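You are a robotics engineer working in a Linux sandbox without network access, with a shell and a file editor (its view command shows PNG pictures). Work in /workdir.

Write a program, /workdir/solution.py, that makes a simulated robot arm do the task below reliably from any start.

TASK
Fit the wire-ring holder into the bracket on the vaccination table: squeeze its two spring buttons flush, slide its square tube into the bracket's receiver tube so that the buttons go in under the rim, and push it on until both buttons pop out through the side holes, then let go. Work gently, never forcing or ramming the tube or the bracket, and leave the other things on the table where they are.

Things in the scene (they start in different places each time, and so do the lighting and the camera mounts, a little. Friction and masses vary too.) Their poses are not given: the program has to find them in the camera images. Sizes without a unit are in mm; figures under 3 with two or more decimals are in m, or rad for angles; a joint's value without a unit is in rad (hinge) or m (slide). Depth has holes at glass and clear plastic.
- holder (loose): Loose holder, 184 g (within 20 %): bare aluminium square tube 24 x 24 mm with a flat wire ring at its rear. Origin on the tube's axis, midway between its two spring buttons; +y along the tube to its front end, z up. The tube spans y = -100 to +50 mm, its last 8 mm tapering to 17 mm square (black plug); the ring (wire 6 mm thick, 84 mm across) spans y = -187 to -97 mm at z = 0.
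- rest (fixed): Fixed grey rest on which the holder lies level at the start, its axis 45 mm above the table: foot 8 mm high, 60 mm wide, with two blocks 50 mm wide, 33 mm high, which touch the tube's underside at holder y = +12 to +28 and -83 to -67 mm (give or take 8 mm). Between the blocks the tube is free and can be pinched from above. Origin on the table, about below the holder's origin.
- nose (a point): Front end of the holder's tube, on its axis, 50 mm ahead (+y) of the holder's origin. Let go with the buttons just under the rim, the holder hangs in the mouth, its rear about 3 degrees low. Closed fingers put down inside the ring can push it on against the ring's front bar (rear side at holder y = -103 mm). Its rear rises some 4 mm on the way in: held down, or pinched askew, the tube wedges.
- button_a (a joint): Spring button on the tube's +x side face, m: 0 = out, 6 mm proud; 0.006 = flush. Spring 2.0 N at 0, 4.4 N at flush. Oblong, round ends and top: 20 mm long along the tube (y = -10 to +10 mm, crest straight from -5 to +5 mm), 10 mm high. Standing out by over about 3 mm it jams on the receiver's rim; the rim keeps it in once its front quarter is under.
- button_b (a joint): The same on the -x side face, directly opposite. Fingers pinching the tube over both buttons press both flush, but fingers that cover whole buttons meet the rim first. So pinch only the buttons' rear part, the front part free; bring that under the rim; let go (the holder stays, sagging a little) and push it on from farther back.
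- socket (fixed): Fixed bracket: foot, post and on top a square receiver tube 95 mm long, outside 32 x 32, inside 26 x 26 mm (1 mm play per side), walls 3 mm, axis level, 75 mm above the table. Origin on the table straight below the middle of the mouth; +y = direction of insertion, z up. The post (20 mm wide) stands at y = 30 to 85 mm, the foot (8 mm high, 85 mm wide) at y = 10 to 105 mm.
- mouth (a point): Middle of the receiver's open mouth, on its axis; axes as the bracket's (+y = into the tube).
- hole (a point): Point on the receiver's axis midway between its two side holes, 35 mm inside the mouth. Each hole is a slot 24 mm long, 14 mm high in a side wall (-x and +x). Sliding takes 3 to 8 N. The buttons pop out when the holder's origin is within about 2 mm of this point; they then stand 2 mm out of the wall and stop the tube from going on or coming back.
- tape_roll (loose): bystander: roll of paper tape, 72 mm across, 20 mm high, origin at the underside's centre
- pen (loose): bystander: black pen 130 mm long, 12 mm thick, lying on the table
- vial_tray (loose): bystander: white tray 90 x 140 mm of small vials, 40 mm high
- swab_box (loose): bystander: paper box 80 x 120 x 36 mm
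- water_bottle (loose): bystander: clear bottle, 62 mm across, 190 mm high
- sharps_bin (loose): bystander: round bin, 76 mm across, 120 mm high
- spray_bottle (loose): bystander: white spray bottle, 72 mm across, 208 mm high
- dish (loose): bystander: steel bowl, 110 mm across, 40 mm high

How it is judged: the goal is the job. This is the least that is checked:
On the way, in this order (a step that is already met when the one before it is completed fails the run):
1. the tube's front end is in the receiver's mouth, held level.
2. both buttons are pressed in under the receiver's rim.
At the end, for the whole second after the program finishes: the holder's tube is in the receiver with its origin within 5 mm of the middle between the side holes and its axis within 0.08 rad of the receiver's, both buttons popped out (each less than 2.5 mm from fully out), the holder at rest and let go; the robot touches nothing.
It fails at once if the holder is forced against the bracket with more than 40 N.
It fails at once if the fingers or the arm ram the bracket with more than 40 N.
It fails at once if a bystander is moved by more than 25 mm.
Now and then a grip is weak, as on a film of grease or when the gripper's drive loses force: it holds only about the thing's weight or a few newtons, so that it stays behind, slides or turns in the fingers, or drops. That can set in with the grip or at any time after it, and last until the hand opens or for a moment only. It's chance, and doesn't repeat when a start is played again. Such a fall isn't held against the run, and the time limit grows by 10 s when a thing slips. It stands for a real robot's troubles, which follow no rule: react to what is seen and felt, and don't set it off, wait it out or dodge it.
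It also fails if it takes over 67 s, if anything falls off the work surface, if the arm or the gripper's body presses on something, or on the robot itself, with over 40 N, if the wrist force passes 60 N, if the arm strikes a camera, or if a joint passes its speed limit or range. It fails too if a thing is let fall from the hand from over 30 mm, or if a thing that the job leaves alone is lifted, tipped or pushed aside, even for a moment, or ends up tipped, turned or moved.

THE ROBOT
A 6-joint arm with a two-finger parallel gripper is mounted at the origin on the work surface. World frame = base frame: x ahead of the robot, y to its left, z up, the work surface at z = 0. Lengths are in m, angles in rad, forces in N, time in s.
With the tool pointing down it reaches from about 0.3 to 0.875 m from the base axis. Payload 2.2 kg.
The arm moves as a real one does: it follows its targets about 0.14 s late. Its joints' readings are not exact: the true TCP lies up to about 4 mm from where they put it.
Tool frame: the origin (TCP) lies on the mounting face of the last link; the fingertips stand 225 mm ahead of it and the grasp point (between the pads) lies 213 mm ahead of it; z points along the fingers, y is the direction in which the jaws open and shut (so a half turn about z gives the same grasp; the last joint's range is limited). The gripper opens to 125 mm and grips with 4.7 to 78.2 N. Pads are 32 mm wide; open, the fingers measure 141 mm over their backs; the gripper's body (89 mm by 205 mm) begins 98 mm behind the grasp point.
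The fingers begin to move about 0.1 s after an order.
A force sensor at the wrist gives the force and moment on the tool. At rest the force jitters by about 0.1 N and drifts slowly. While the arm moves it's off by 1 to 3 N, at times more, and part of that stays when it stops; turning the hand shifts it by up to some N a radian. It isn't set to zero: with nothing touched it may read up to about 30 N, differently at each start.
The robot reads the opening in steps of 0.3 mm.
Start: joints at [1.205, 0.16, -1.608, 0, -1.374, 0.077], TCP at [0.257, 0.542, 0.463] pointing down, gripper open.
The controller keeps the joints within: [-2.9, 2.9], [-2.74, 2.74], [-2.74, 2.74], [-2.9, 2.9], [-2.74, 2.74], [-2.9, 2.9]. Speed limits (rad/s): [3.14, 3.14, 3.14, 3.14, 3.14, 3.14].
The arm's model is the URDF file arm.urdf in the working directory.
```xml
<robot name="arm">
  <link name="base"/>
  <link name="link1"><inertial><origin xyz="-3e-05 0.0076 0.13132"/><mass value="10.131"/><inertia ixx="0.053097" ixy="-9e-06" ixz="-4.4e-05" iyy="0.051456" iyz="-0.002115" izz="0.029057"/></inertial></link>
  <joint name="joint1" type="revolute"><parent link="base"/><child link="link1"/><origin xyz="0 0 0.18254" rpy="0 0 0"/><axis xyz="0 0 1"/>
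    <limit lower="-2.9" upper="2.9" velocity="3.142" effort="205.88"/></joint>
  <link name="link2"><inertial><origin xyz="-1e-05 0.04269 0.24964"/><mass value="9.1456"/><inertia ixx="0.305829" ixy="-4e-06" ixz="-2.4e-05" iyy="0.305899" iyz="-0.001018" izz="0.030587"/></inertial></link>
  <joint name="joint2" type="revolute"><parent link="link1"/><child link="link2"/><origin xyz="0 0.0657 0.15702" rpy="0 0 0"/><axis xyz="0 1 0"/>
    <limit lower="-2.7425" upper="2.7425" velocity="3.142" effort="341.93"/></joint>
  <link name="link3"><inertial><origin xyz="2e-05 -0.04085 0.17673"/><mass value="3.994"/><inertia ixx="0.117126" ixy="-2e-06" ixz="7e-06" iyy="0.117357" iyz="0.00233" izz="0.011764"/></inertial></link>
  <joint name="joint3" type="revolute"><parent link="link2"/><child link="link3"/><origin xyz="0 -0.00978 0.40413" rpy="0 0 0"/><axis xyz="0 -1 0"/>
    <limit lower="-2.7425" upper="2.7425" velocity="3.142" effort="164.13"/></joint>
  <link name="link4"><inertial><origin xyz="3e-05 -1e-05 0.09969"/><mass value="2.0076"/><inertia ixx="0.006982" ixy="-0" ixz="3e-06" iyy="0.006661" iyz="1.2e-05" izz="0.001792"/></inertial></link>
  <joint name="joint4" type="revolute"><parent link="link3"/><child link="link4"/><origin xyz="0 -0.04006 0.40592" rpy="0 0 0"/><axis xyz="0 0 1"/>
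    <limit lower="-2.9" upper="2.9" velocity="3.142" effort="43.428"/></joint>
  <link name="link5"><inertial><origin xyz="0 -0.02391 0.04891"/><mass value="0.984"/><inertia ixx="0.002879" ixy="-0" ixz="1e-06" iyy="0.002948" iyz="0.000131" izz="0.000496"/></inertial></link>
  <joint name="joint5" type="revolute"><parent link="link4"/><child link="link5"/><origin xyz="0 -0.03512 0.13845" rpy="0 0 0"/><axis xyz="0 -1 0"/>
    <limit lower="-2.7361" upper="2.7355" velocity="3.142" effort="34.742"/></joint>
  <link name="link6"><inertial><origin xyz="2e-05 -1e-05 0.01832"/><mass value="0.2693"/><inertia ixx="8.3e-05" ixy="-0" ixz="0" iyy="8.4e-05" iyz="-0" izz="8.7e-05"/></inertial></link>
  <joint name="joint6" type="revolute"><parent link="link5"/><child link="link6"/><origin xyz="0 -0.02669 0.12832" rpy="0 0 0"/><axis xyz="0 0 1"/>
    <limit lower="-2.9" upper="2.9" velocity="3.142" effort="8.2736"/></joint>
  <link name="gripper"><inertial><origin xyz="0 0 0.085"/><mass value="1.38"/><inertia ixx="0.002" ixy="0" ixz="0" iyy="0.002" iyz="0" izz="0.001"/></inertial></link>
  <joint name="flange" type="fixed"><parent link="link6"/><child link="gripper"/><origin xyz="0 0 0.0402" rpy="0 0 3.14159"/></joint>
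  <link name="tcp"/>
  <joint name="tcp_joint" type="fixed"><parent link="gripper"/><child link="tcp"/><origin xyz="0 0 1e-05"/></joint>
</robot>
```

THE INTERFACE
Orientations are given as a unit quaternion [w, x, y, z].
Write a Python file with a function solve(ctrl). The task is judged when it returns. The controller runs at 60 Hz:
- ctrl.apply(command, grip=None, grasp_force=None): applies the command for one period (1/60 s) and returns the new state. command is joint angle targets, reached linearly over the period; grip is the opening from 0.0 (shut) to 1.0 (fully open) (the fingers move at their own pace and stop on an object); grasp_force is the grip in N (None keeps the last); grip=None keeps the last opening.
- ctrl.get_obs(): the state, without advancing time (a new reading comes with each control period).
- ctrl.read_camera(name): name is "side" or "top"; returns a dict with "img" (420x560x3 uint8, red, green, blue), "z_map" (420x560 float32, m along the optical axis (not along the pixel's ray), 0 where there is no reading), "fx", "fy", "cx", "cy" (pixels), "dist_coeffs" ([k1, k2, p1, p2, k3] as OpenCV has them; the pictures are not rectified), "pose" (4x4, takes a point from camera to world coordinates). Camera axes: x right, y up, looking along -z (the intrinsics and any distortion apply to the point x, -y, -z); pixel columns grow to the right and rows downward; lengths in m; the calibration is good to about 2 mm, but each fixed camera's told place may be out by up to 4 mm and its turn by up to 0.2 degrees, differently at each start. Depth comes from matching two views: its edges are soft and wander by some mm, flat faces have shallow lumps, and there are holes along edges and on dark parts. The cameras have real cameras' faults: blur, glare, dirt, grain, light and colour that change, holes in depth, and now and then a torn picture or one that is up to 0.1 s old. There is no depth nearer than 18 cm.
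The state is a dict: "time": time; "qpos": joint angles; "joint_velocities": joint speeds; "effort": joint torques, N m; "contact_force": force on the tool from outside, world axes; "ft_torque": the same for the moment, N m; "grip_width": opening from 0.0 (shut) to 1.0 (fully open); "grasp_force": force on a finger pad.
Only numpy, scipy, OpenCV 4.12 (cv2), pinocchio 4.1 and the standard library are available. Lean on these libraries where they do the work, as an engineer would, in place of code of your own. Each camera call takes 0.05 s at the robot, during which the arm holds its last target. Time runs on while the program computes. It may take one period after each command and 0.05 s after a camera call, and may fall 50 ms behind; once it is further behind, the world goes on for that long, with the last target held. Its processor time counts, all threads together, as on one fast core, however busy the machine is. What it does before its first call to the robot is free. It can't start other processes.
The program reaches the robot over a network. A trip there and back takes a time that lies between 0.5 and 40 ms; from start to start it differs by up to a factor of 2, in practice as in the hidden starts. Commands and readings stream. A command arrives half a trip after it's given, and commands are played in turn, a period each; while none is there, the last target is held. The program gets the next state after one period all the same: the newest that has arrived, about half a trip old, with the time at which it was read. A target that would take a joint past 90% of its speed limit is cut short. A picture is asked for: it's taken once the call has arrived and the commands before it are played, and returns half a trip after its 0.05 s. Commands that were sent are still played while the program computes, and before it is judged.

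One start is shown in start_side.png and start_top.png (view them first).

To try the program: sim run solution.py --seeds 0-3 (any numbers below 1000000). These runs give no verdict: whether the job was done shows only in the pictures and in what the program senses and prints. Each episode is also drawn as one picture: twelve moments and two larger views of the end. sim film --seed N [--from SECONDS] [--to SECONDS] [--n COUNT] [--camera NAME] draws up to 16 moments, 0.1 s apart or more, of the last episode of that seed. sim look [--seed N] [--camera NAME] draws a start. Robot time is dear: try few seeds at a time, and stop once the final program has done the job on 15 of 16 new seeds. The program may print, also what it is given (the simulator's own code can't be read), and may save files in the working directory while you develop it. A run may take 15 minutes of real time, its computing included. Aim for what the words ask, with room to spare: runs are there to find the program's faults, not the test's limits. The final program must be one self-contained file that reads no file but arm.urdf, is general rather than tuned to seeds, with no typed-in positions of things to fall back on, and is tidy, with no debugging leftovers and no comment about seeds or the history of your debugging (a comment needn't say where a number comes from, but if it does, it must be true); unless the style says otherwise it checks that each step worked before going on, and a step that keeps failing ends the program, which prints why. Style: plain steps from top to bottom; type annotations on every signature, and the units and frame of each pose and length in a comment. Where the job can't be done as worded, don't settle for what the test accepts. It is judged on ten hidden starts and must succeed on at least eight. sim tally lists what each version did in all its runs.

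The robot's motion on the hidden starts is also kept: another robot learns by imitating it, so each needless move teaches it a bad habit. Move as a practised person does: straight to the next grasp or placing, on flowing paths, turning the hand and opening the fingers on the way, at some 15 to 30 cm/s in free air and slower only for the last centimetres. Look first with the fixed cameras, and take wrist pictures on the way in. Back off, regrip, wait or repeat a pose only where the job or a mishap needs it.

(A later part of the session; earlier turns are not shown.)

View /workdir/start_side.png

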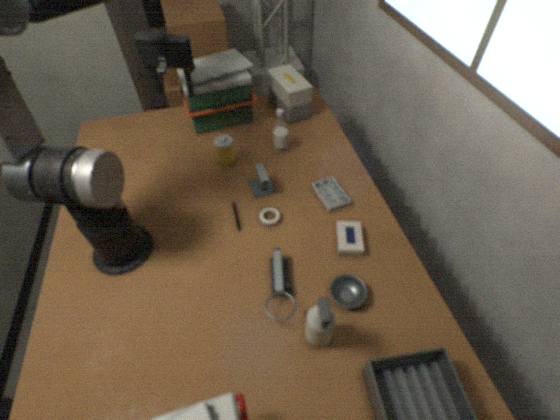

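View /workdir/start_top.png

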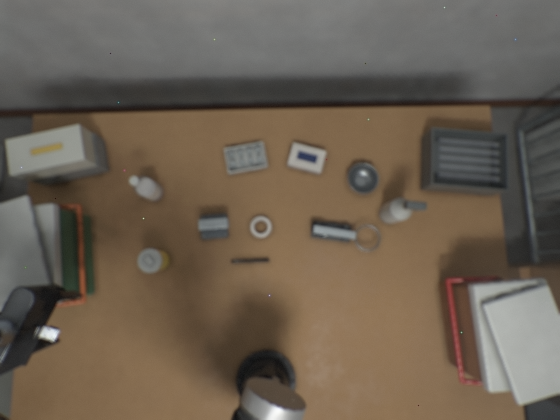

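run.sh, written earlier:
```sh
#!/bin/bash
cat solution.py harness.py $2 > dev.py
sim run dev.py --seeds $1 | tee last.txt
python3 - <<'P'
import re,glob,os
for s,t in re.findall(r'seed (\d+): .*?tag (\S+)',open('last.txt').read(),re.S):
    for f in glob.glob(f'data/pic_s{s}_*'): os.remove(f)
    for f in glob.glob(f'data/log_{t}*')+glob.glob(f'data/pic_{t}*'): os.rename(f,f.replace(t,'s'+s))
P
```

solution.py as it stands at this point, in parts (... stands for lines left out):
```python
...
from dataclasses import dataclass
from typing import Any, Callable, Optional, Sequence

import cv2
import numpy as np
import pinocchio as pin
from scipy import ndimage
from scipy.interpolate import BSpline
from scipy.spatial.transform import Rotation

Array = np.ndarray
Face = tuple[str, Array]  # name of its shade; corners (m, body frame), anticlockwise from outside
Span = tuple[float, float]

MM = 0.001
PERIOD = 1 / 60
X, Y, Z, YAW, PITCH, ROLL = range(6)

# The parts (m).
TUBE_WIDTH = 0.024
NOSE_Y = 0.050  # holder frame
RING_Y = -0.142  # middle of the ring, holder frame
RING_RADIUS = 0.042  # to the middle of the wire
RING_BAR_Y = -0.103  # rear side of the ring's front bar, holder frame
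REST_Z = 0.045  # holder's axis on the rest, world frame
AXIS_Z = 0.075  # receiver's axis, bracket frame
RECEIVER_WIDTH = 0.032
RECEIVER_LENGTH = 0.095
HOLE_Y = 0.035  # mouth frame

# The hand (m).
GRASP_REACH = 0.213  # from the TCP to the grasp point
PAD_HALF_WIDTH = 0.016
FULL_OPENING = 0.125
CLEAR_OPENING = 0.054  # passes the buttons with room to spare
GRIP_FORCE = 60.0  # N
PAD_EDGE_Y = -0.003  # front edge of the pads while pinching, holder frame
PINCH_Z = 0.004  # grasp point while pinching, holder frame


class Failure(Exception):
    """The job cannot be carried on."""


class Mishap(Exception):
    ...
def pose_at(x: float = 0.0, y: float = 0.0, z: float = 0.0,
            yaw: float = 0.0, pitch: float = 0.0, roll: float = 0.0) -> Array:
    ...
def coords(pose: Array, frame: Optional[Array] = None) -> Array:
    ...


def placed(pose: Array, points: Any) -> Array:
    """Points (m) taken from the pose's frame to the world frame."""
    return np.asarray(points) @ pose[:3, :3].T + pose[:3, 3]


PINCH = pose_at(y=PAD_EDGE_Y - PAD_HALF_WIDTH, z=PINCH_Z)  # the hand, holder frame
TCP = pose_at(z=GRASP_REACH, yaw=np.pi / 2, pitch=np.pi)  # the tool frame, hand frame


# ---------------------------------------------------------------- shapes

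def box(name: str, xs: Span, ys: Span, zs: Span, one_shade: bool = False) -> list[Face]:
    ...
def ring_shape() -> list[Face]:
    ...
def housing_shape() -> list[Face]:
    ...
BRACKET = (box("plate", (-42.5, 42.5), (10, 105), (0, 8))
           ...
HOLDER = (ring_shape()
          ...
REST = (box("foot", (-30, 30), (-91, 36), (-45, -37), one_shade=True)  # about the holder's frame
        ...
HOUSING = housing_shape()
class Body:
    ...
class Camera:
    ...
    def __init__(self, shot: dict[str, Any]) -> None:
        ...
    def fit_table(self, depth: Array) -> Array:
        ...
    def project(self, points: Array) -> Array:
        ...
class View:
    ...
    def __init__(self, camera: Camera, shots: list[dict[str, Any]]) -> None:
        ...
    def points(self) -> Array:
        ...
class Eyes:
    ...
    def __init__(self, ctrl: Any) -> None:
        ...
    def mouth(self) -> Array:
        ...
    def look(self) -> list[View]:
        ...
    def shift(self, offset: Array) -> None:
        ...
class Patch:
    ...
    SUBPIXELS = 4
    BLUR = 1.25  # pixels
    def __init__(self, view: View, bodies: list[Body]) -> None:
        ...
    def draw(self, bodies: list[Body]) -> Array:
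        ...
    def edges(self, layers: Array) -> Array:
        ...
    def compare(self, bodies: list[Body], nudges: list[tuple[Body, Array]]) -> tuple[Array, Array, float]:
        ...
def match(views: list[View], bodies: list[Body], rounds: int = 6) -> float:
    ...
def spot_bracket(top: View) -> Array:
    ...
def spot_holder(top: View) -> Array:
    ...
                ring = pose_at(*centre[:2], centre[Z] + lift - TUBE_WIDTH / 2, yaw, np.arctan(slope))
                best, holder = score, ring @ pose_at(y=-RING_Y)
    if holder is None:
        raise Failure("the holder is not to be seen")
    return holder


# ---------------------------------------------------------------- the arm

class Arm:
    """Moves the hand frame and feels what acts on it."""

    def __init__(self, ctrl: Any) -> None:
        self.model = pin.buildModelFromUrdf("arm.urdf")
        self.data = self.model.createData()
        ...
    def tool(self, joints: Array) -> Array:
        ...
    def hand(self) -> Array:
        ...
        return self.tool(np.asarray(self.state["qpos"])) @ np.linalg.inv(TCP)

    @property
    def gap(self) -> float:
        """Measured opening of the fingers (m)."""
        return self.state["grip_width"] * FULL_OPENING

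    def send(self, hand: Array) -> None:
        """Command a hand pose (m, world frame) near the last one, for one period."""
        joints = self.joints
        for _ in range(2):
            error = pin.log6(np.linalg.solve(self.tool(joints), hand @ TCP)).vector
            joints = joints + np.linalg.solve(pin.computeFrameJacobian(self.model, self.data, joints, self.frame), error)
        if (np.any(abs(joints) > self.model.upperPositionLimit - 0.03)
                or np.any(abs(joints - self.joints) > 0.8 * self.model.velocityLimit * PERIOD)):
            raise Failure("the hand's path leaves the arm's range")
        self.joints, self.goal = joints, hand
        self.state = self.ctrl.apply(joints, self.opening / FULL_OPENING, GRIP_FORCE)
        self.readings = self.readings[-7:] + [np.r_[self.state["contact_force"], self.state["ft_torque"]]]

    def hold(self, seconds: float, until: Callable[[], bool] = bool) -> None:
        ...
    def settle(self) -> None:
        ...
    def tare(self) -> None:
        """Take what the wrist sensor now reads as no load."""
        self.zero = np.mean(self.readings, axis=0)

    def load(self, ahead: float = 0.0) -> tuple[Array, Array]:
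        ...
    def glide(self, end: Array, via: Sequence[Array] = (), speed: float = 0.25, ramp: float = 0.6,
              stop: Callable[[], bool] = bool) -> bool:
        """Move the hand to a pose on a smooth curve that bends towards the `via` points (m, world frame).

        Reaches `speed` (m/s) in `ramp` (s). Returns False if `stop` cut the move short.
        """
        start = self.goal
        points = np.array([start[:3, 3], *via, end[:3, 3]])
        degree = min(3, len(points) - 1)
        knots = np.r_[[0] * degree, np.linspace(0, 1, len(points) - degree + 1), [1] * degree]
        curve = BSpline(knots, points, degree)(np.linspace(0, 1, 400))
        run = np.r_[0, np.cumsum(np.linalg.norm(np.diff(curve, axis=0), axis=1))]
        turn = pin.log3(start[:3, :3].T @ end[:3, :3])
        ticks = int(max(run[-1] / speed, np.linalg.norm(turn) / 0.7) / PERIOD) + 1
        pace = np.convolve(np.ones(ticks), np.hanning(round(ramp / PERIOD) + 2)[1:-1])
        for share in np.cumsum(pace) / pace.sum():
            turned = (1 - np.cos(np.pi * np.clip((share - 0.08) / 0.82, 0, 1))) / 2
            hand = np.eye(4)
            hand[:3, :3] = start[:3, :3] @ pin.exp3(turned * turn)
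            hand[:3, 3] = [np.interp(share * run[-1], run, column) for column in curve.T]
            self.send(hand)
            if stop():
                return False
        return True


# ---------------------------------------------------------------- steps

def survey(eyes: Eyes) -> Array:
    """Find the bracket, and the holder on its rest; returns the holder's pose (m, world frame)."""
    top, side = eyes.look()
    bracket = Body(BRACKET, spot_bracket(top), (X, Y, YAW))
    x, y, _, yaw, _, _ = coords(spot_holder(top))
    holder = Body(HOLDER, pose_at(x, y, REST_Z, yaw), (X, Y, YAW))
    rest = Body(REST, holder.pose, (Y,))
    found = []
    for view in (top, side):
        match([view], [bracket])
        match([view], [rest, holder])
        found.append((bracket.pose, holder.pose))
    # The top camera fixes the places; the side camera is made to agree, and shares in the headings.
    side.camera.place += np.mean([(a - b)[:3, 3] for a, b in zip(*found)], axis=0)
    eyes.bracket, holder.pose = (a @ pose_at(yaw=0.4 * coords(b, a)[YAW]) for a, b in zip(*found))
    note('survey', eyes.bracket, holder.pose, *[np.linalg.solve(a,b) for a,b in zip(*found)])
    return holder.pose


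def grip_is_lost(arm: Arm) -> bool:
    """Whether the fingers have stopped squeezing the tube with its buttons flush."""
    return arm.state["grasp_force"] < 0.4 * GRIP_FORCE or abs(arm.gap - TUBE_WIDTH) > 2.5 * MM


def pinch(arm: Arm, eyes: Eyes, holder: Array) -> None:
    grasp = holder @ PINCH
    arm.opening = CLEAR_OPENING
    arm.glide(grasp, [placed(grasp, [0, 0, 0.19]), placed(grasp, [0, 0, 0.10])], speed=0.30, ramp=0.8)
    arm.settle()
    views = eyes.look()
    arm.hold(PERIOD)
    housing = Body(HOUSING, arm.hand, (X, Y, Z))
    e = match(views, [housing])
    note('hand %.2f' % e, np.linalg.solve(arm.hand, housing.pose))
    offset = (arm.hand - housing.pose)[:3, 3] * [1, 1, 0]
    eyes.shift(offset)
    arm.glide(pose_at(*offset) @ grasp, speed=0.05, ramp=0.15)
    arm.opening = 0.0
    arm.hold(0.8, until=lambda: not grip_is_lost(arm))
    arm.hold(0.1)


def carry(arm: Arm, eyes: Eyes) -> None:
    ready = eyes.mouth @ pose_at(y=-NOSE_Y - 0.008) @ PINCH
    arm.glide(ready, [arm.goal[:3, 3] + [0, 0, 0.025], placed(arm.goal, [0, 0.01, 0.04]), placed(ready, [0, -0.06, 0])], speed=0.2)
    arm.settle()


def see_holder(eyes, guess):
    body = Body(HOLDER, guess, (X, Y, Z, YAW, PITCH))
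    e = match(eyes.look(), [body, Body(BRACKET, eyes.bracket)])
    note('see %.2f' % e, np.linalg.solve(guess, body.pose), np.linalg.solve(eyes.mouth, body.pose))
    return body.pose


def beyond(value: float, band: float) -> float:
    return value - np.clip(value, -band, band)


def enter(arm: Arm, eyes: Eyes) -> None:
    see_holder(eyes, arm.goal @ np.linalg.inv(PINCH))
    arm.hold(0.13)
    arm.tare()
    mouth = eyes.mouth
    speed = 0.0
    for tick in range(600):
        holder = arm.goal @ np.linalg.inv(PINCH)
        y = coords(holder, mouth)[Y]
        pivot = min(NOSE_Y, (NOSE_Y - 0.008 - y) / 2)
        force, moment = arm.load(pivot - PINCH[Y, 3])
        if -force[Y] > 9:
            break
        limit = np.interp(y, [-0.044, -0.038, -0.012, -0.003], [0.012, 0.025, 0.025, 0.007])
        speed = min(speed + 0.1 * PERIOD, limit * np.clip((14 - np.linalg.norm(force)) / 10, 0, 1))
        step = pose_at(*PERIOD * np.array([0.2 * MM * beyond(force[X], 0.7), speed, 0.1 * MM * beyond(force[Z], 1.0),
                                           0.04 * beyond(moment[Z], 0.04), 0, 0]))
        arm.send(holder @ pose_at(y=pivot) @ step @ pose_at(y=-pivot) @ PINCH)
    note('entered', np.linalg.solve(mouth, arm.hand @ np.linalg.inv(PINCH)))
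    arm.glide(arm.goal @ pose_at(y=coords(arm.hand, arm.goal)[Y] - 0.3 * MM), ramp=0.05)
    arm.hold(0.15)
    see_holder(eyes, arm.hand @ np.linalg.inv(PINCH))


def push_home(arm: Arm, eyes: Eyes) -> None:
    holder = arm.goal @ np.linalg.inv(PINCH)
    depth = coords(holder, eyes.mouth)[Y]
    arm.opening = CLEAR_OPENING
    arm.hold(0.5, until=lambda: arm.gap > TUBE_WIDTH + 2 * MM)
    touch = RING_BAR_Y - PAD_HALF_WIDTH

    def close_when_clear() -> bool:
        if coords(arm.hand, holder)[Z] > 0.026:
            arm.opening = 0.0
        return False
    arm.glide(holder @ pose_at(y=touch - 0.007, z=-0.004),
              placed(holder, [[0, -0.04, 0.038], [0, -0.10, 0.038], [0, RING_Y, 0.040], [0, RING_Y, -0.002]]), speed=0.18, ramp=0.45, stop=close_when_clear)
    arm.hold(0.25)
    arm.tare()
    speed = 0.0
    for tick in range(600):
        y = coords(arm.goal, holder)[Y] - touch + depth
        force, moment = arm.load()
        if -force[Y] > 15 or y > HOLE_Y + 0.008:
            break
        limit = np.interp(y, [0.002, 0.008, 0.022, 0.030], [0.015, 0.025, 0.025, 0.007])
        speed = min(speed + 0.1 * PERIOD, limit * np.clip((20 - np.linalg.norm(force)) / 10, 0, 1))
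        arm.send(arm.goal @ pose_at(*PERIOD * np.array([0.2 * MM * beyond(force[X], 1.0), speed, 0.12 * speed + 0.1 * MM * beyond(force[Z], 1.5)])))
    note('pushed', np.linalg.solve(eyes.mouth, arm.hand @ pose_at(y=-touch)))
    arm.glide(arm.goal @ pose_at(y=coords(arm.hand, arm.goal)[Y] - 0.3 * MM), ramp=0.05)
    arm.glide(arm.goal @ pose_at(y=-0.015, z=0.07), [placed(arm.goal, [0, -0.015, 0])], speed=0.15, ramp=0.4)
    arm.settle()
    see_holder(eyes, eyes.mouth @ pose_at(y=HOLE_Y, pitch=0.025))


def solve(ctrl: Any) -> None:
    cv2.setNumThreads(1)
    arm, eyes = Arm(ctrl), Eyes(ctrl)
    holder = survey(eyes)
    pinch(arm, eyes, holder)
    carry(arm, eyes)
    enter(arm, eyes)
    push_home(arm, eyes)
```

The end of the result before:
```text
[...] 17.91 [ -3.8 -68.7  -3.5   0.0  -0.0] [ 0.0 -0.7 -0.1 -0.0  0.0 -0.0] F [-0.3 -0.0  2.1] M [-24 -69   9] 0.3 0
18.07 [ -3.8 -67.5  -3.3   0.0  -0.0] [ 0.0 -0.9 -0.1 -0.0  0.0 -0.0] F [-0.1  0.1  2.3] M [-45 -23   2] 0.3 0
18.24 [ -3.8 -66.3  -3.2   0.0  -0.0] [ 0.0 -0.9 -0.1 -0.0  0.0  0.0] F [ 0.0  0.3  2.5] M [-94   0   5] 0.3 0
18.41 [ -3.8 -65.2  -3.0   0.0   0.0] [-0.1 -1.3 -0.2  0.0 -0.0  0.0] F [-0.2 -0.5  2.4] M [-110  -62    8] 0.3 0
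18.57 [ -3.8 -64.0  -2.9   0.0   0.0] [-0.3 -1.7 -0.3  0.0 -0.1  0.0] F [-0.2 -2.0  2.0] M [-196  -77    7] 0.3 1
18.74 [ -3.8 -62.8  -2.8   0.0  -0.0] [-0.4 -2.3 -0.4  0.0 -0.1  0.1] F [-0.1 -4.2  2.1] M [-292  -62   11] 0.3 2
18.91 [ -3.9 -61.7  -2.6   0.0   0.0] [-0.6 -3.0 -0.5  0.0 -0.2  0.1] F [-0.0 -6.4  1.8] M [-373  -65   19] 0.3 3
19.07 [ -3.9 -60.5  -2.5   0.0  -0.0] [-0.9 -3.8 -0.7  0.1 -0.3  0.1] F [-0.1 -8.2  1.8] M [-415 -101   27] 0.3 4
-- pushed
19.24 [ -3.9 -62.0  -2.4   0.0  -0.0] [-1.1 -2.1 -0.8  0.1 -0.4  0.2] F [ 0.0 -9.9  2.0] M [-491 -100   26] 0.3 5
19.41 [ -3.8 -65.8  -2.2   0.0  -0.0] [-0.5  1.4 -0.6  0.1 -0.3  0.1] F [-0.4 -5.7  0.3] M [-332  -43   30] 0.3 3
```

```bash
cd /workdir; python3 - <<'E'
s=open('solution.py').read()
a=s.index('# ---------------------------------------------------------------- steps')
s=s[:a]+'''# ---------------------------------------------------------------- steps

def survey(eyes: Eyes) -> Array:
    """Find the bracket, and the holder on its rest; returns the holder's pose (m, world frame)."""
    top, side = eyes.look()
    bracket = Body(BRACKET, spot_bracket(top), (X, Y, YAW))
    x, y, _, yaw, _, _ = coords(spot_holder(top))
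    holder = Body(HOLDER, pose_at(x, y, REST_Z, yaw), (X, Y, YAW))
    rest = Body(REST, holder.pose, (Y,))
    found = []
    for view in (top, side):
        match([view], [bracket])
        match([view], [rest, holder])
        found.append((bracket.pose, holder.pose))
    # The top camera fixes the places; the side camera is made to agree, and shares in the headings.
    side.camera.place += np.mean([(a - b)[:3, 3] for a, b in zip(*found)], axis=0)
    eyes.bracket, holder.pose = (a @ pose_at(yaw=0.4 * coords(b, a)[YAW]) for a, b in zip(*found))
    eyes.clutter = top.points()[ndimage.binary_opening(abs(top.height) > 5 * MM, np.ones((2, 2)))]
    note('survey', eyes.bracket, holder.pose, *[np.linalg.solve(a,b) for a,b in zip(*found)])
    return holder.pose


def reach(arm: Arm, eyes: Eyes, holder: Array, feel: float = 0.0) -> Array:
    """Put the open fingers round the tube, going by feel for the last `feel` (m).

    There the cameras see the hand beside the holder, which cancels their errors and the arm's.
    Returns the holder's corrected pose (m, world frame).
    """
    grasp = holder @ PINCH
    arm.opening = CLEAR_OPENING
    above = [[*grasp[:2, 3], TRAVEL_Z], placed(grasp, [0, 0, 0.10])]
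    arm.glide(grasp @ pose_at(z=feel), above, speed=0.30, ramp=0.8)
    arm.settle()
    if feel:
        arm.lower(grasp)
        if coords(arm.goal, grasp)[Z] > 5 * MM:
            raise Failure("there is no room for the fingers beside the holder")
    views = eyes.look()
    arm.hold(PERIOD)
    housing = Body(HOUSING, arm.hand, (X, Y, Z))
    explained = match(views, [housing])
    note('hand %.2f' % explained, np.linalg.solve(arm.hand, housing.pose))
    offset = (arm.hand - housing.pose)[:3, 3] * [1, 1, 0]
    if explained < 0.2 or np.linalg.norm(offset) > 0.015:
        raise Failure("the cameras do not see the hand where the arm puts it")
    eyes.shift(offset)
    return pose_at(*offset) @ holder


def pinch(arm: Arm, holder: Array) -> None:
    """Squeeze the tube over the rear part of its buttons."""
    arm.glide(holder @ PINCH, speed=0.06, ramp=0.15)
    arm.opening = 0.0
    arm.hold(0.7, until=arm.squeezes)
    arm.hold(0.05)
    if not arm.squeezes():
        raise Mishap("the fingers do not squeeze the tube")


def carry(arm: Arm, eyes: Eyes) -> None:
    """Bring the holder, level, to just before the mouth, and check that it sits right in the hand."""
    ready = eyes.mouth @ pose_at(y=READY_Y) @ PINCH
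    x, y, z = coords(arm.goal, ready)[:3]  # m, frame of the ready hand
    lead_in = min(0.06, np.hypot(x, y) / 3)
    via = [[x, min(y, -y / 2), z + 0.008], [x, min(y, 0), 0.004], [x, min(y + 0.015, 0), 0.008], [0, -lead_in, 0]]
    if not arm.glide(ready, placed(ready, via), speed=0.20, stop=lambda: not arm.squeezes()):
        raise Mishap("the grip gave way while carrying")
    arm.settle()
    views = eyes.look()
    seen = sight_holder(views, [arm.held], (X, Y, Z))
    if seen is None or np.any(abs(coords(seen, arm.held)[[Y, Z]]) > 4.5 * MM):
        raise Mishap("the holder has shifted in the fingers")


def advance(arm: Arm, mouth: Array) -> float:
    """Slide the pinched holder in until it is stopped, giving way to side loads.

    Returns how far the holder's origin has come if it has not slipped (m, mouth frame y).
    """
    arm.tare()
    speed = 0.0
    for _ in range(round(7.0 / PERIOD)):
        depth = coords(arm.held, mouth)[Y]
        pivot = min(NOSE_Y, (SHOULDER_Y - depth) / 2)  # middle of the part inside (m, holder frame y)
        force, moment = arm.load(pivot - PINCH[Y, 3])
        at_rim = depth > -PAD_EDGE_Y - 2 * MM
        if (-force[Y] > (4.0 if at_rim else 9.0) or np.linalg.norm(force) > 20.0
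                or depth > -PAD_EDGE_Y + 7 * MM or not arm.has_tube()):
            break
        pace = np.interp(depth, [-0.041, -0.034, -0.010, -0.001], [0.020, 0.045, 0.045, 0.012])  # m/s
        speed = min(speed + 0.15 * PERIOD, pace * np.clip((15 - np.linalg.norm(force)) / 12, 0, 1))
        step = PERIOD * np.array([1.0 * MM * beyond(force[X], 0.7), speed, 0.25 * MM * beyond(force[Z], 1.0),
                                  0.1 * beyond(moment[Z], 0.04), 0.05 * beyond(moment[X], 0.2), 0])
        arm.send(arm.held @ pose_at(y=pivot) @ pose_at(*step) @ pose_at(y=-pivot) @ PINCH)
    arm.ease()
    note('advanced', np.linalg.solve(mouth, arm.held))
    return float(coords(arm.held, mouth)[Y])


def enter(arm: Arm, eyes: Eyes) -> Array:
    """Bring the buttons in under the rim; returns the holder's pose (m, world frame)."""
    depth = advance(arm, eyes.mouth)
    for x, z in 3.5 * MM * np.array([[0, 1], [0, -1], [1, 0], [-1, 0]]):
        if depth > -SHOULDER_Y or not arm.squeezes():
            break
        print("The nose has met the rim: aiming beside that spot.")
        arm.glide(eyes.mouth @ pose_at(x, READY_Y, z) @ PINCH, [placed(arm.goal, [0, -0.008, 0])], 0.04, 0.2)
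        arm.settle()
        depth = advance(arm, eyes.mouth)
    if depth < HANGING_Y or not arm.has_tube():
        raise Mishap("the tube did not go into the mouth")
    # The tube has led the hand onto the receiver's true axis.
    x, _, z, yaw, _, _ = coords(arm.held, eyes.mouth)
    eyes.bracket = eyes.bracket @ pose_at(x=x, yaw=yaw)
    seen = sight_holder(eyes.look(), [eyes.mouth @ pose_at(y=y) for y in np.arange(HANGING_Y, 0.01, MM)], (Y,))
    if seen is not None: note('entered', np.linalg.solve(eyes.mouth, seen))
    if seen is None or coords(seen, eyes.mouth)[Y] < UNDER_RIM_Y:
        raise Mishap("the buttons are not under the rim")
    return seen


def move_into_ring(arm: Arm, holder: Array) -> None:
    """Let go, hop back over the ring's front bar and come down behind it with closed fingers."""
    def close_once_above_tube() -> bool:
        if coords(arm.hand, holder)[Z] > 0.026:
            arm.opening = 0.0
        return False

    arm.let_go()
    via = placed(holder, [[0, -0.04, 0.038], [0, -0.10, 0.038], [0, RING_Y, 0.040], [0, RING_Y, -0.002]])
    arm.glide(holder @ pose_at(y=PUSH_Y - 0.006, z=-0.004), via, speed=0.18, ramp=0.45, stop=close_once_above_tube)
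    arm.hold(0.15)


def push(arm: Arm, mouth: Array) -> float:
    """Push on the ring's front bar, rising with it, until the holder stops.

    Returns how far the holder's origin has come (m, mouth frame y).
    """
    arm.tare()
    speed, latched = 0.0, False
    for _ in range(round(6.0 / PERIOD)):
        depth = coords(arm.hand, mouth)[Y] - PUSH_Y
        force, _ = arm.load()
        # As the buttons spring into the holes they pull the holder away from the fingers.
        latched = latched or (depth > HOLE_Y - 0.014 and -force[Y] < 1.0)
        if -force[Y] > (3.0 if latched else 15.0) or np.linalg.norm(force) > 22.0 or depth > HOLE_Y + 0.01:
            break
        pace = np.interp(depth, [0.020, 0.030], [0.030, 0.014])  # m/s
        speed = min(speed + 0.15 * PERIOD, pace * np.clip((20 - np.linalg.norm(force)) / 14, 0, 1))
        rise = 0.12 * speed + 0.25 * MM * beyond(force[Z], 1.5)
        arm.send(arm.goal @ pose_at(*PERIOD * np.array([1.0 * MM * beyond(force[X], 1.0), speed, rise])))
    arm.ease()
    note('pushed latched=%s' % latched, np.linalg.solve(mouth, arm.goal @ pose_at(y=-PUSH_Y)))
    return float(coords(arm.goal, mouth)[Y] - PUSH_Y)


def push_home(arm: Arm, eyes: Eyes) -> None:
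    """Push until the buttons stop the tube at the holes, lift the hand away, and check by eye."""
    depth = push(arm, eyes.mouth)
    if UNDER_RIM_Y < depth < HOLE_Y - 5 * MM:
        print("The tube has wedged: easing off and pushing again.")
        arm.glide(arm.goal @ pose_at(y=-0.006), speed=0.04, ramp=0.2)
        arm.settle()
        depth = push(arm, eyes.mouth)
    arm.glide(arm.goal @ pose_at(y=-0.015, z=0.07), [placed(arm.goal, [0, -0.02, 0])], speed=0.15, ramp=0.5)
    arm.settle()
    if depth <= UNDER_RIM_Y:
        raise Mishap("the buttons have come out from under the rim")
    seen = sight_holder(eyes.look(), [hanging(eyes.mouth, y) for y in np.arange(0, 0.05, MM)], (Y,))
    if seen is None:
        raise Mishap("the holder is not in the receiver")
    note('home', np.linalg.solve(eyes.mouth, seen))
    if abs(depth - HOLE_Y) > 6 * MM or abs(coords(seen, eyes.mouth)[Y] - HOLE_Y) > 8 * MM:
        raise Failure(f"the holder stopped {depth / MM:.0f} mm in, not at the holes")


# ---------------------------------------------------------------- after a mishap

def resting_place(arm: Arm, eyes: Eyes, origin: Array) -> Array:
    """Where to lay the holder down (m, world frame): where it lay if that is near, else on bare table."""
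    if np.linalg.norm((arm.held - origin)[:2, 3]) < 0.04:
        return origin
    x, y, _, yaw, _, _ = coords(arm.held)
    below = pose_at(x, y, TUBE_WIDTH / 2, yaw)
    # Discs that cover the holder and the open fingers: y in the holder frame, and radius (m).
    discs = np.array([[0.035, 0.025], [-0.02, 0.05], [-0.07, 0.025], [RING_Y, 0.055]])
    centres = placed(below, np.outer(discs[:, 0], [0, 1, 0]))[:, :2]
    shifts = np.mgrid[-20:21, -20:21].reshape(2, -1).T * 0.01
    room, _ = KDTree(eyes.clutter[:, :2]).query(centres + shifts[:, None], distance_upper_bound=0.06)
    before_mouth = (below[:2, 3] + shifts - eyes.mouth[:2, 3]) @ eyes.mouth[:2, Y] < READY_Y + MM
    shifts = shifts[np.all(room > discs[:, 1], axis=1) & before_mouth]
    if not len(shifts):
        raise Failure("there is no free place to lay the holder down")
    return pose_at(*min(shifts, key=np.linalg.norm)) @ below


def lay_down(arm: Arm, eyes: Eyes, place: Array) -> None:
    """Lower the pinched holder onto a place (m, world frame); stops if it drops on the way."""
    grasp = place @ PINCH
    depth = coords(arm.held, eyes.mouth)[Y]
    if coords(arm.goal, grasp)[Z] > 0.012:
        out = placed(arm.goal, [0, 2 * min(0, READY_Y - depth), 0])
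        via = [out, [*grasp[:2, 3], arm.goal[Z, 3]]]
        if not arm.glide(pose_at(z=0.012) @ grasp, via, speed=0.15, ramp=0.4, stop=lambda: not arm.has_tube()):
            return
    arm.settle()
    arm.lower(grasp)


def search(arm: Arm, eyes: Eyes) -> Array:
    """Swing the arm out of the top camera's way and find the holder (m, world frame)."""
    x, y, z, yaw, _, _ = coords(arm.goal)
    aside = pose_at(*placed(pose_at(yaw=0.4), [x, y, TRAVEL_Z]), yaw)
    arm.glide(aside, [placed(arm.goal, [0, 0, 0.08]), [x, y, TRAVEL_Z]], speed=0.30)
    arm.hold(0.15)
    views = eyes.look()
    holder = Body(HOLDER, spot_holder(views[0]), (X, Y, Z, YAW, PITCH, ROLL))
    note('spot', holder.pose)
    match(views, [holder])
    note('search', holder.pose)
    x, y, z, yaw, pitch, _ = coords(holder.pose)
    if in_receiver(holder.pose, eyes.mouth):
        return hanging(eyes.mouth, coords(holder.pose, eyes.mouth)[Y])
    for level in (TUBE_WIDTH / 2, REST_Z):
        if abs(z - level) < 5 * MM and abs(pitch) < 0.04:
            holder = Body(HOLDER, pose_at(x, y, level, yaw), (X, Y, YAW))
            match(views, [holder])
            return holder.pose
    return pose_at(x, y, z, yaw, pitch)


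def recover(arm: Arm, eyes: Eyes, origin: Array) -> Array:
    """Get the open fingers round the tube again; returns the holder's pose (m, world frame).

    `origin` is the pose in which the holder was last pinched.
    """
    holder = None
    if arm.has_tube() and in_receiver(arm.held, eyes.mouth):
        arm.let_go()
        holder = sight_holder(eyes.look(), [hanging(eyes.mouth, y) for y in np.arange(HANGING_Y, 0.01, MM)], (Y,))
    elif arm.has_tube():
        place = resting_place(arm, eyes, origin)
        note('place', place)
        lay_down(arm, eyes, place)
        if arm.has_tube():
            arm.let_go()
            guesses = [place @ pose_at(y=y) for y in np.arange(-0.02, 0.02, MM)]
            holder = sight_holder(eyes.look(), guesses, (Y,))
    if holder is None:
        holder = reach(arm, eyes, search(arm, eyes), feel=0.03)
    note('recovered', holder)
    return holder


# ---------------------------------------------------------------- the job

def fit_holder(arm: Arm, eyes: Eyes) -> None:
    """Do the steps in turn, taking a fresh grip after a mishap."""
    holder = reach(arm, eyes, survey(eyes))  # m, world frame
    for grips_left in reversed(range(4)):
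        try:
            pinch(arm, holder)
            if in_receiver(holder, eyes.mouth):
                arm.glide(eyes.mouth @ pose_at(y=coords(holder, eyes.mouth)[Y]) @ PINCH, speed=0.03, ramp=0.4)
                arm.settle()
            else:
                carry(arm, eyes)
            move_into_ring(arm, enter(arm, eyes))
            push_home(arm, eyes)
            return
        except Mishap as mishap:
            if not grips_left:
                raise Failure(f"after four grips, {mishap}") from mishap
            print(f"Taking a fresh grip: {mishap}.")
            note('mishap', arm.held)
            holder = recover(arm, eyes, holder)


def solve(ctrl: Any) -> None:
    """Fit the holder into the bracket, and say how it went."""
    cv2.setNumThreads(1)
    try:
        fit_holder(Arm(ctrl), Eyes(ctrl))
        print("The holder is latched in the bracket.")
    except Failure as failure:
        print(f"Stopped: {failure}.")
'''
s=s.replace('''# ---------------------------------------------------------------- the arm
''','''def sight_holder(views: list[View], guesses: list[Array], free: Sequence[int]) -> Optional[Array]:
    """The guessed holder pose (m, world frame) whose ring shows best, refined; None if none shows."""
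    turn = np.linspace(0.7, 2 * np.pi - 0.7, 40)
    ring = [0, RING_Y, 0] + RING_RADIUS * np.c_[np.sin(turn), np.cos(turn), 0 * turn]
    wires = np.array([placed(guess, ring) for guess in guesses])
    hits, tries = np.zeros((2, len(guesses)))
    for view in views:
        pixels = np.moveaxis(view.camera.project(wires), -1, 0)[::-1]
        height = ndimage.map_coordinates(view.height, pixels, order=0, cval=np.nan)
        in_sight = height < wires[..., Z] + 0.015
        hits += (in_sight & (height > 0.6 * wires[..., Z])).sum(axis=1)
        tries += in_sight.sum(axis=1)
    shown = ndimage.uniform_filter1d(hits / np.maximum(tries, 15), 3)
    note('shown %.2f' % shown.max())
    if shown.max() < 0.45:
        return None
    holder = Body(HOLDER, guesses[np.argmax(shown)], free)
    e = match(views, [holder])
    note('sight %.2f' % e, np.linalg.solve(guesses[np.argmax(shown)], holder.pose))
    return holder.pose


# ---------------------------------------------------------------- the arm
''')
s=s.replace('''        """Take what the wrist sensor now reads as no load."""
''','''        """Take what the wrist sensor now reads as no load."""
        self.hold(5 * PERIOD)
''').replace("self.readings[-7:]","self.readings[-4:]")
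s=s.replace('''    def send(self''','''    @property
    def held(self) -> Array:
        """Commanded pose of a rightly pinched holder (m, world frame)."""
        return self.goal @ np.linalg.inv(PINCH)

    def has_tube(self) -> bool:
        """Whether something as thick as the tube keeps the closing fingers apart."""
        return self.opening == 0 and self.gap > TUBE_WIDTH - 2.5 * MM

    def squeezes(self) -> bool:
        """Whether the fingers press firmly on the tube, with its buttons flush."""
        return self.state["grasp_force"] > 0.4 * GRIP_FORCE and abs(self.gap - TUBE_WIDTH) < 2.5 * MM

    def send(self''')
s=s.replace('''                return False
        return True
''','''                return False
        return True

    def lower(self, end: Array) -> None:
        """Go slowly down to a pose (m, world frame), or until something bears the hand."""
        self.tare()
        if not self.glide(end, speed=0.02, ramp=0.15, stop=lambda: self.load()[0][Z] > 4.0):
            self.glide(self.goal @ pose_at(z=coords(self.hand, self.goal)[Z]), ramp=0.03)
        self.settle()

    def ease(self) -> None:
        """Draw the target back to where a push has been stopped, so that the load fades."""
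        back = coords(self.hand, self.goal)[Y] + 0.15 * MM * min(0.0, self.load()[0][Y])
        self.glide(self.goal @ pose_at(y=back), ramp=0.08)

    def let_go(self) -> None:
        """Open the fingers, and wait until they are off the tube."""
        self.opening = CLEAR_OPENING
        self.hold(1.0, until=lambda: self.gap > TUBE_WIDTH + 0.012)
        if self.gap <= TUBE_WIDTH + 0.012:
            raise Failure("the fingers do not open")
''')
s=s.replace('''PINCH = pose_at(''','''def beyond(value: float, band: float) -> float:
    """The part of a value that lies outside a dead band about zero."""
    return value - float(np.clip(value, -band, band))


def hanging(mouth: Array, depth: float) -> Array:
    """Pose (m, world frame) of a holder let go with its origin at `depth` (m, mouth frame y)."""
    inside = SHOULDER_Y + depth
    return mouth @ pose_at(y=inside / 2, pitch=2 * PLAY / inside) @ pose_at(y=depth - inside / 2)


def in_receiver(holder: Array, mouth: Array) -> bool:
    """Whether a holder in this pose (m, world frame) is far enough in to hang by itself."""
    x, y, z = coords(holder, mouth)[:3]
    return bool(y > HANGING_Y and np.hypot(x, z) < 0.012)


PINCH = pose_at(''',1)
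s=s.replace('''RING_Y = -0.142''','''SHOULDER_Y = 0.042  # where the nose's taper begins, holder frame
RING_Y = -0.142''').replace('''HOLE_Y = 0.035  # mouth frame
''','''PLAY = 0.001  # on each side of the tube

# Stations of the holder's origin on its way in (m, mouth frame y).
READY_Y = -0.058  # nose just before the mouth
HANGING_Y = -0.028  # far enough in to be let go
UNDER_RIM_Y = -0.003  # the rim keeps the buttons in
HOLE_Y = 0.035  # latched
''').replace("PAD_EDGE_Y = -0.003 ","PAD_EDGE_Y = -0.0025 ").replace('''PINCH_Z = 0.004  # grasp point while pinching, holder frame
''','''PINCH_Z = 0.0045  # grasp point while pinching, holder frame
PUSH_Y = RING_BAR_Y - PAD_HALF_WIDTH - 0.001  # grasp point while pushing in the ring's curve, holder frame
TRAVEL_Z = 0.24  # grasp point with the fingertips above all bystanders, world frame
''').replace("from scipy.spatial.transform","from scipy.spatial import KDTree\nfrom scipy.spatial.transform")
open('solution.py','w').write(s)
E
./run.sh 0; ./run.sh 3-7
```

```text
seed 0: ran (17.99 s, 0.5 s of it while the program computed)
  peaks (forces smoothed over 0.04 s; joint_speed as a share of its limit): {'wrist_N': 7.12, 'joint_speed': 0.36}
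  printed:
    0.0 survey 559.2 114.5 0.0 -19.0 0.0 0.0 | 550.2 -112.0 45.0 6.2 0.0 0.0 | 1.0 -3.9 0.0 0.8 0.0 0.0 | -3.5 -0.8 0.0 0.5 0.0 0.0
    5.0 hand 0.76 2.5 0.9 -3.5 0.0 0.0 -0.0
    7.4 shown 0.74 
    7.4 sight 0.78 0.2 0.7 -0.7 0.0 0.0 0.0
    10.7 advanced 0.0 2.8 0.0 -0.0 0.0 0.0
    10.7 shown 0.73 
    10.7 sight 0.75 -0.0 0.5 0.0 -0.0 0.0 0.0
    10.7 entered -0.0 4.5 0.0 -0.0 0.0 0.0
    14.9 pushed latched=True 0.0 38.2 1.2 -0.0 0.0 0.0
    16.3 shown 0.77 
    16.3 sight 0.87 0.0 -1.0 0.0 -0.0 0.0 -0.0
    16.3 home 0.0 39.0 -0.0 -0.0 1.4 -0.0
    The holder is latched in the bracket.
    tag 0.37872 t 16.3
seed 0 drawn, picture: /workdir/pics/film_11_0.png
1 run
seed 3: ran (23.87 s, 0.22 s of it while the program computed)
  peaks (forces smoothed over 0.04 s; joint_speed as a share of its limit): {'wrist_N': 6.76, 'joint_speed': 0.28}
  printed:
    0.0 survey 499.9 108.9 0.0 3.0 0.0 0.0 | 479.7 -176.5 45.0 -13.2 0.0 0.0 | 1.4 -0.8 0.0 0.0 0.0 0.0 | 3.2 4.3 0.0 -0.7 0.0 0.0
    5.0 hand 0.59 0.8 0.0 -2.0 0.0 0.0 0.0
    7.4 shown 0.47 
    7.4 sight 0.70 0.6 4.8 0.5 -0.0 0.0 0.0
    Taking a fresh grip: the holder has shifted in the fingers.
    7.4 mishap 502.1 51.1 75.0 3.0 0.0 0.0
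    7.4 place 622.1 51.1 12.0 3.0 0.0 0.0
    10.3 shown 0.70 
    10.3 sight 0.71 -0.0 -0.1 0.0 -0.0 0.0 0.0
    10.3 recovered 621.8 56.9 12.0 3.0 0.0 0.0
    13.1 shown 0.81 
    13.1 sight 0.75 0.9 0.2 -0.3 -0.0 0.0 0.0
    16.4 advanced -3.4 3.9 -0.0 0.0 0.0 0.0
    16.4 shown 0.67 
    16.4 sight 0.61 0.0 -0.0 0.0 -0.0 0.0 0.0
    16.4 entered 0.0 3.0 0.0 -0.0 0.0 0.0
    20.8 pushed latched=True 0.0 39.4 1.5 0.0 0.0 0.0
    22.2 shown 0.82 
    22.2 sight 0.67 -0.0 -0.4 0.0 0.0 0.0 0.0
    22.2 home -0.0 39.6 -0.0 -0.0 1.4 0.0
    The holder is latched in the bracket.
    tag 0.40576 t 22.2
seed 4: ran (18.49 s, 0.21 s of it while the program computed)
  peaks (forces smoothed over 0.04 s; joint_speed as a share of its limit): {'wrist_N': 7.94, 'joint_speed': 0.26}
  printed:
    0.0 survey 592.6 133.8 0.0 -16.4 0.0 0.0 | 533.4 -170.5 45.0 -13.4 0.0 0.0 | -1.1 0.5 0.0 -2.1 0.0 0.0 | 1.0 -3.4 0.0 0.1 0.0 0.0
    5.0 hand 0.70 1.0 1.0 -4.0 -0.0 0.0 -0.0
    7.6 shown 0.70 
    7.6 sight 0.70 -0.4 -1.6 -2.1 0.0 0.0 0.0
    10.9 advanced -1.2 4.4 0.0 0.0 0.0 0.0
    10.9 shown 0.88 
    10.9 sight 0.77 -0.0 -0.2 0.0 0.0 0.0 0.0
    10.9 entered -0.0 3.8 0.0 0.0 0.0 0.0
    15.3 pushed latched=True -0.0 39.7 1.5 -0.0 0.0 0.0
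    16.8 shown 0.70 
    16.8 sight 0.66 0.0 -0.5 0.0 -0.0 0.0 -0.0
    16.8 home -0.0 38.5 -0.0 0.0 1.4 -0.0
    The holder is latched in the bracket.
    tag 0.39683 t 16.8
seed 5: ran (18.32 s, 0.28 s of it while the program computed)
  peaks (forces smoothed over 0.04 s; joint_speed as a share of its limit): {'wrist_N': 7.09, 'joint_speed': 0.26}
  printed:
    0.0 survey 578.9 161.5 0.0 -8.0 0.0 0.0 | 471.7 -161.7 45.0 -20.0 0.0 0.0 | -0.4 2.7 0.0 1.9 0.0 0.0 | 0.4 1.2 0.0 0.0 0.0 0.0
    5.0 hand 0.58 0.9 0.5 -1.3 0.0 0.0 0.0
    7.8 shown 0.61 
    7.8 sight 0.70 1.3 0.5 1.2 -0.0 0.0 0.0
    11.0 advanced -3.0 2.7 0.0 0.0 0.0 -0.0
    11.0 shown 0.65 
    11.0 sight 0.61 0.0 -0.6 0.0 0.0 0.0 0.0
    11.0 entered 0.0 3.4 0.0 0.0 0.0 0.0
    15.3 pushed latched=True 0.0 38.1 1.3 -0.0 0.0 -0.0
    16.7 shown 0.60 
    16.7 sight 0.66 -0.0 -1.6 0.0 0.0 0.0 0.0
    16.7 home -0.0 40.4 -0.0 0.0 1.4 0.0
    The holder is latched in the bracket.
    tag 0.38335 t 16.7
seed 6: ran (18.04 s, 0.2 s of it while the program computed)
  peaks (forces smoothed over 0.04 s; joint_speed as a share of its limit): {'wrist_N': 6.68, 'joint_speed': 0.29}
  printed:
    0.0 survey 547.9 119.8 0.0 -5.5 0.0 0.0 | 569.7 -153.2 45.0 -4.4 0.0 0.0 | 0.7 3.7 0.0 0.7 0.0 0.0 | -0.3 4.9 0.0 0.2 0.0 0.0
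    5.0 hand 0.59 1.7 0.5 -1.5 0.0 0.0 -0.0
    7.5 shown 0.82 
    7.5 sight 0.68 1.0 -0.3 1.3 -0.0 0.0 0.0
    10.8 advanced 0.0 3.0 0.0 0.0 0.0 0.0
    10.8 shown 0.79 
    10.8 sight 0.71 -0.0 -0.1 0.0 -0.0 0.0 0.0
    10.8 entered -0.0 4.9 0.0 -0.0 0.0 0.0
    15.0 pushed latched=True -0.0 38.7 1.2 -0.0 0.0 0.0
    16.4 shown 0.84 
    16.4 sight 0.67 -0.0 -0.6 -0.0 0.0 0.0 0.0
    16.4 home -0.0 39.4 -0.0 -0.0 1.4 0.0
    The holder is latched in the bracket.
    tag 0.37605 t 16.4
seed 7: ran (18.04 s, 0.27 s of it while the program computed)
  peaks (forces smoothed over 0.04 s; joint_speed as a share of its limit): {'wrist_N': 8.16, 'joint_speed': 0.36}
  printed:
    0.0 survey 558.7 167.7 0.0 -10.1 0.0 0.0 | 502.8 -123.1 45.0 11.6 0.0 0.0 | -3.1 2.0 0.0 -0.7 0.0 0.0 | -0.9 3.0 0.0 -0.0 0.0 0.0
    4.9 hand 0.72 -0.1 -1.1 -0.9 -0.0 0.0 0.0
    7.4 shown 0.77 
    7.4 sight 0.75 0.3 0.7 -0.6 -0.0 0.0 0.0
    10.7 advanced -4.1 2.9 -0.0 -0.0 -0.0 -0.0
    10.7 shown 0.68 
    10.7 sight 0.71 -0.0 -0.9 0.0 -0.0 0.0 0.0
    10.7 entered -0.0 5.1 0.0 -0.0 0.0 0.0
    15.0 pushed latched=True -0.0 38.3 1.1 -0.0 0.0 -0.0
    16.4 shown 0.71 
    16.4 sight 0.66 0.0 0.1 0.0 -0.0 0.0 -0.0
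    16.4 home 0.0 41.1 -0.0 0.0 1.4 0.0
    The holder is latched in the bracket.
    tag 0.36592 t 16.4
seed 3 drawn, picture: /workdir/pics/film_16_3.png
seed 4 drawn, picture: /workdir/pics/film_16_4.png
seed 5 drawn, picture: /workdir/pics/film_16_5.png
seed 6 drawn, picture: /workdir/pics/film_16_6.png
seed 7 drawn, picture: /workdir/pics/film_16_7.png
5 run
```

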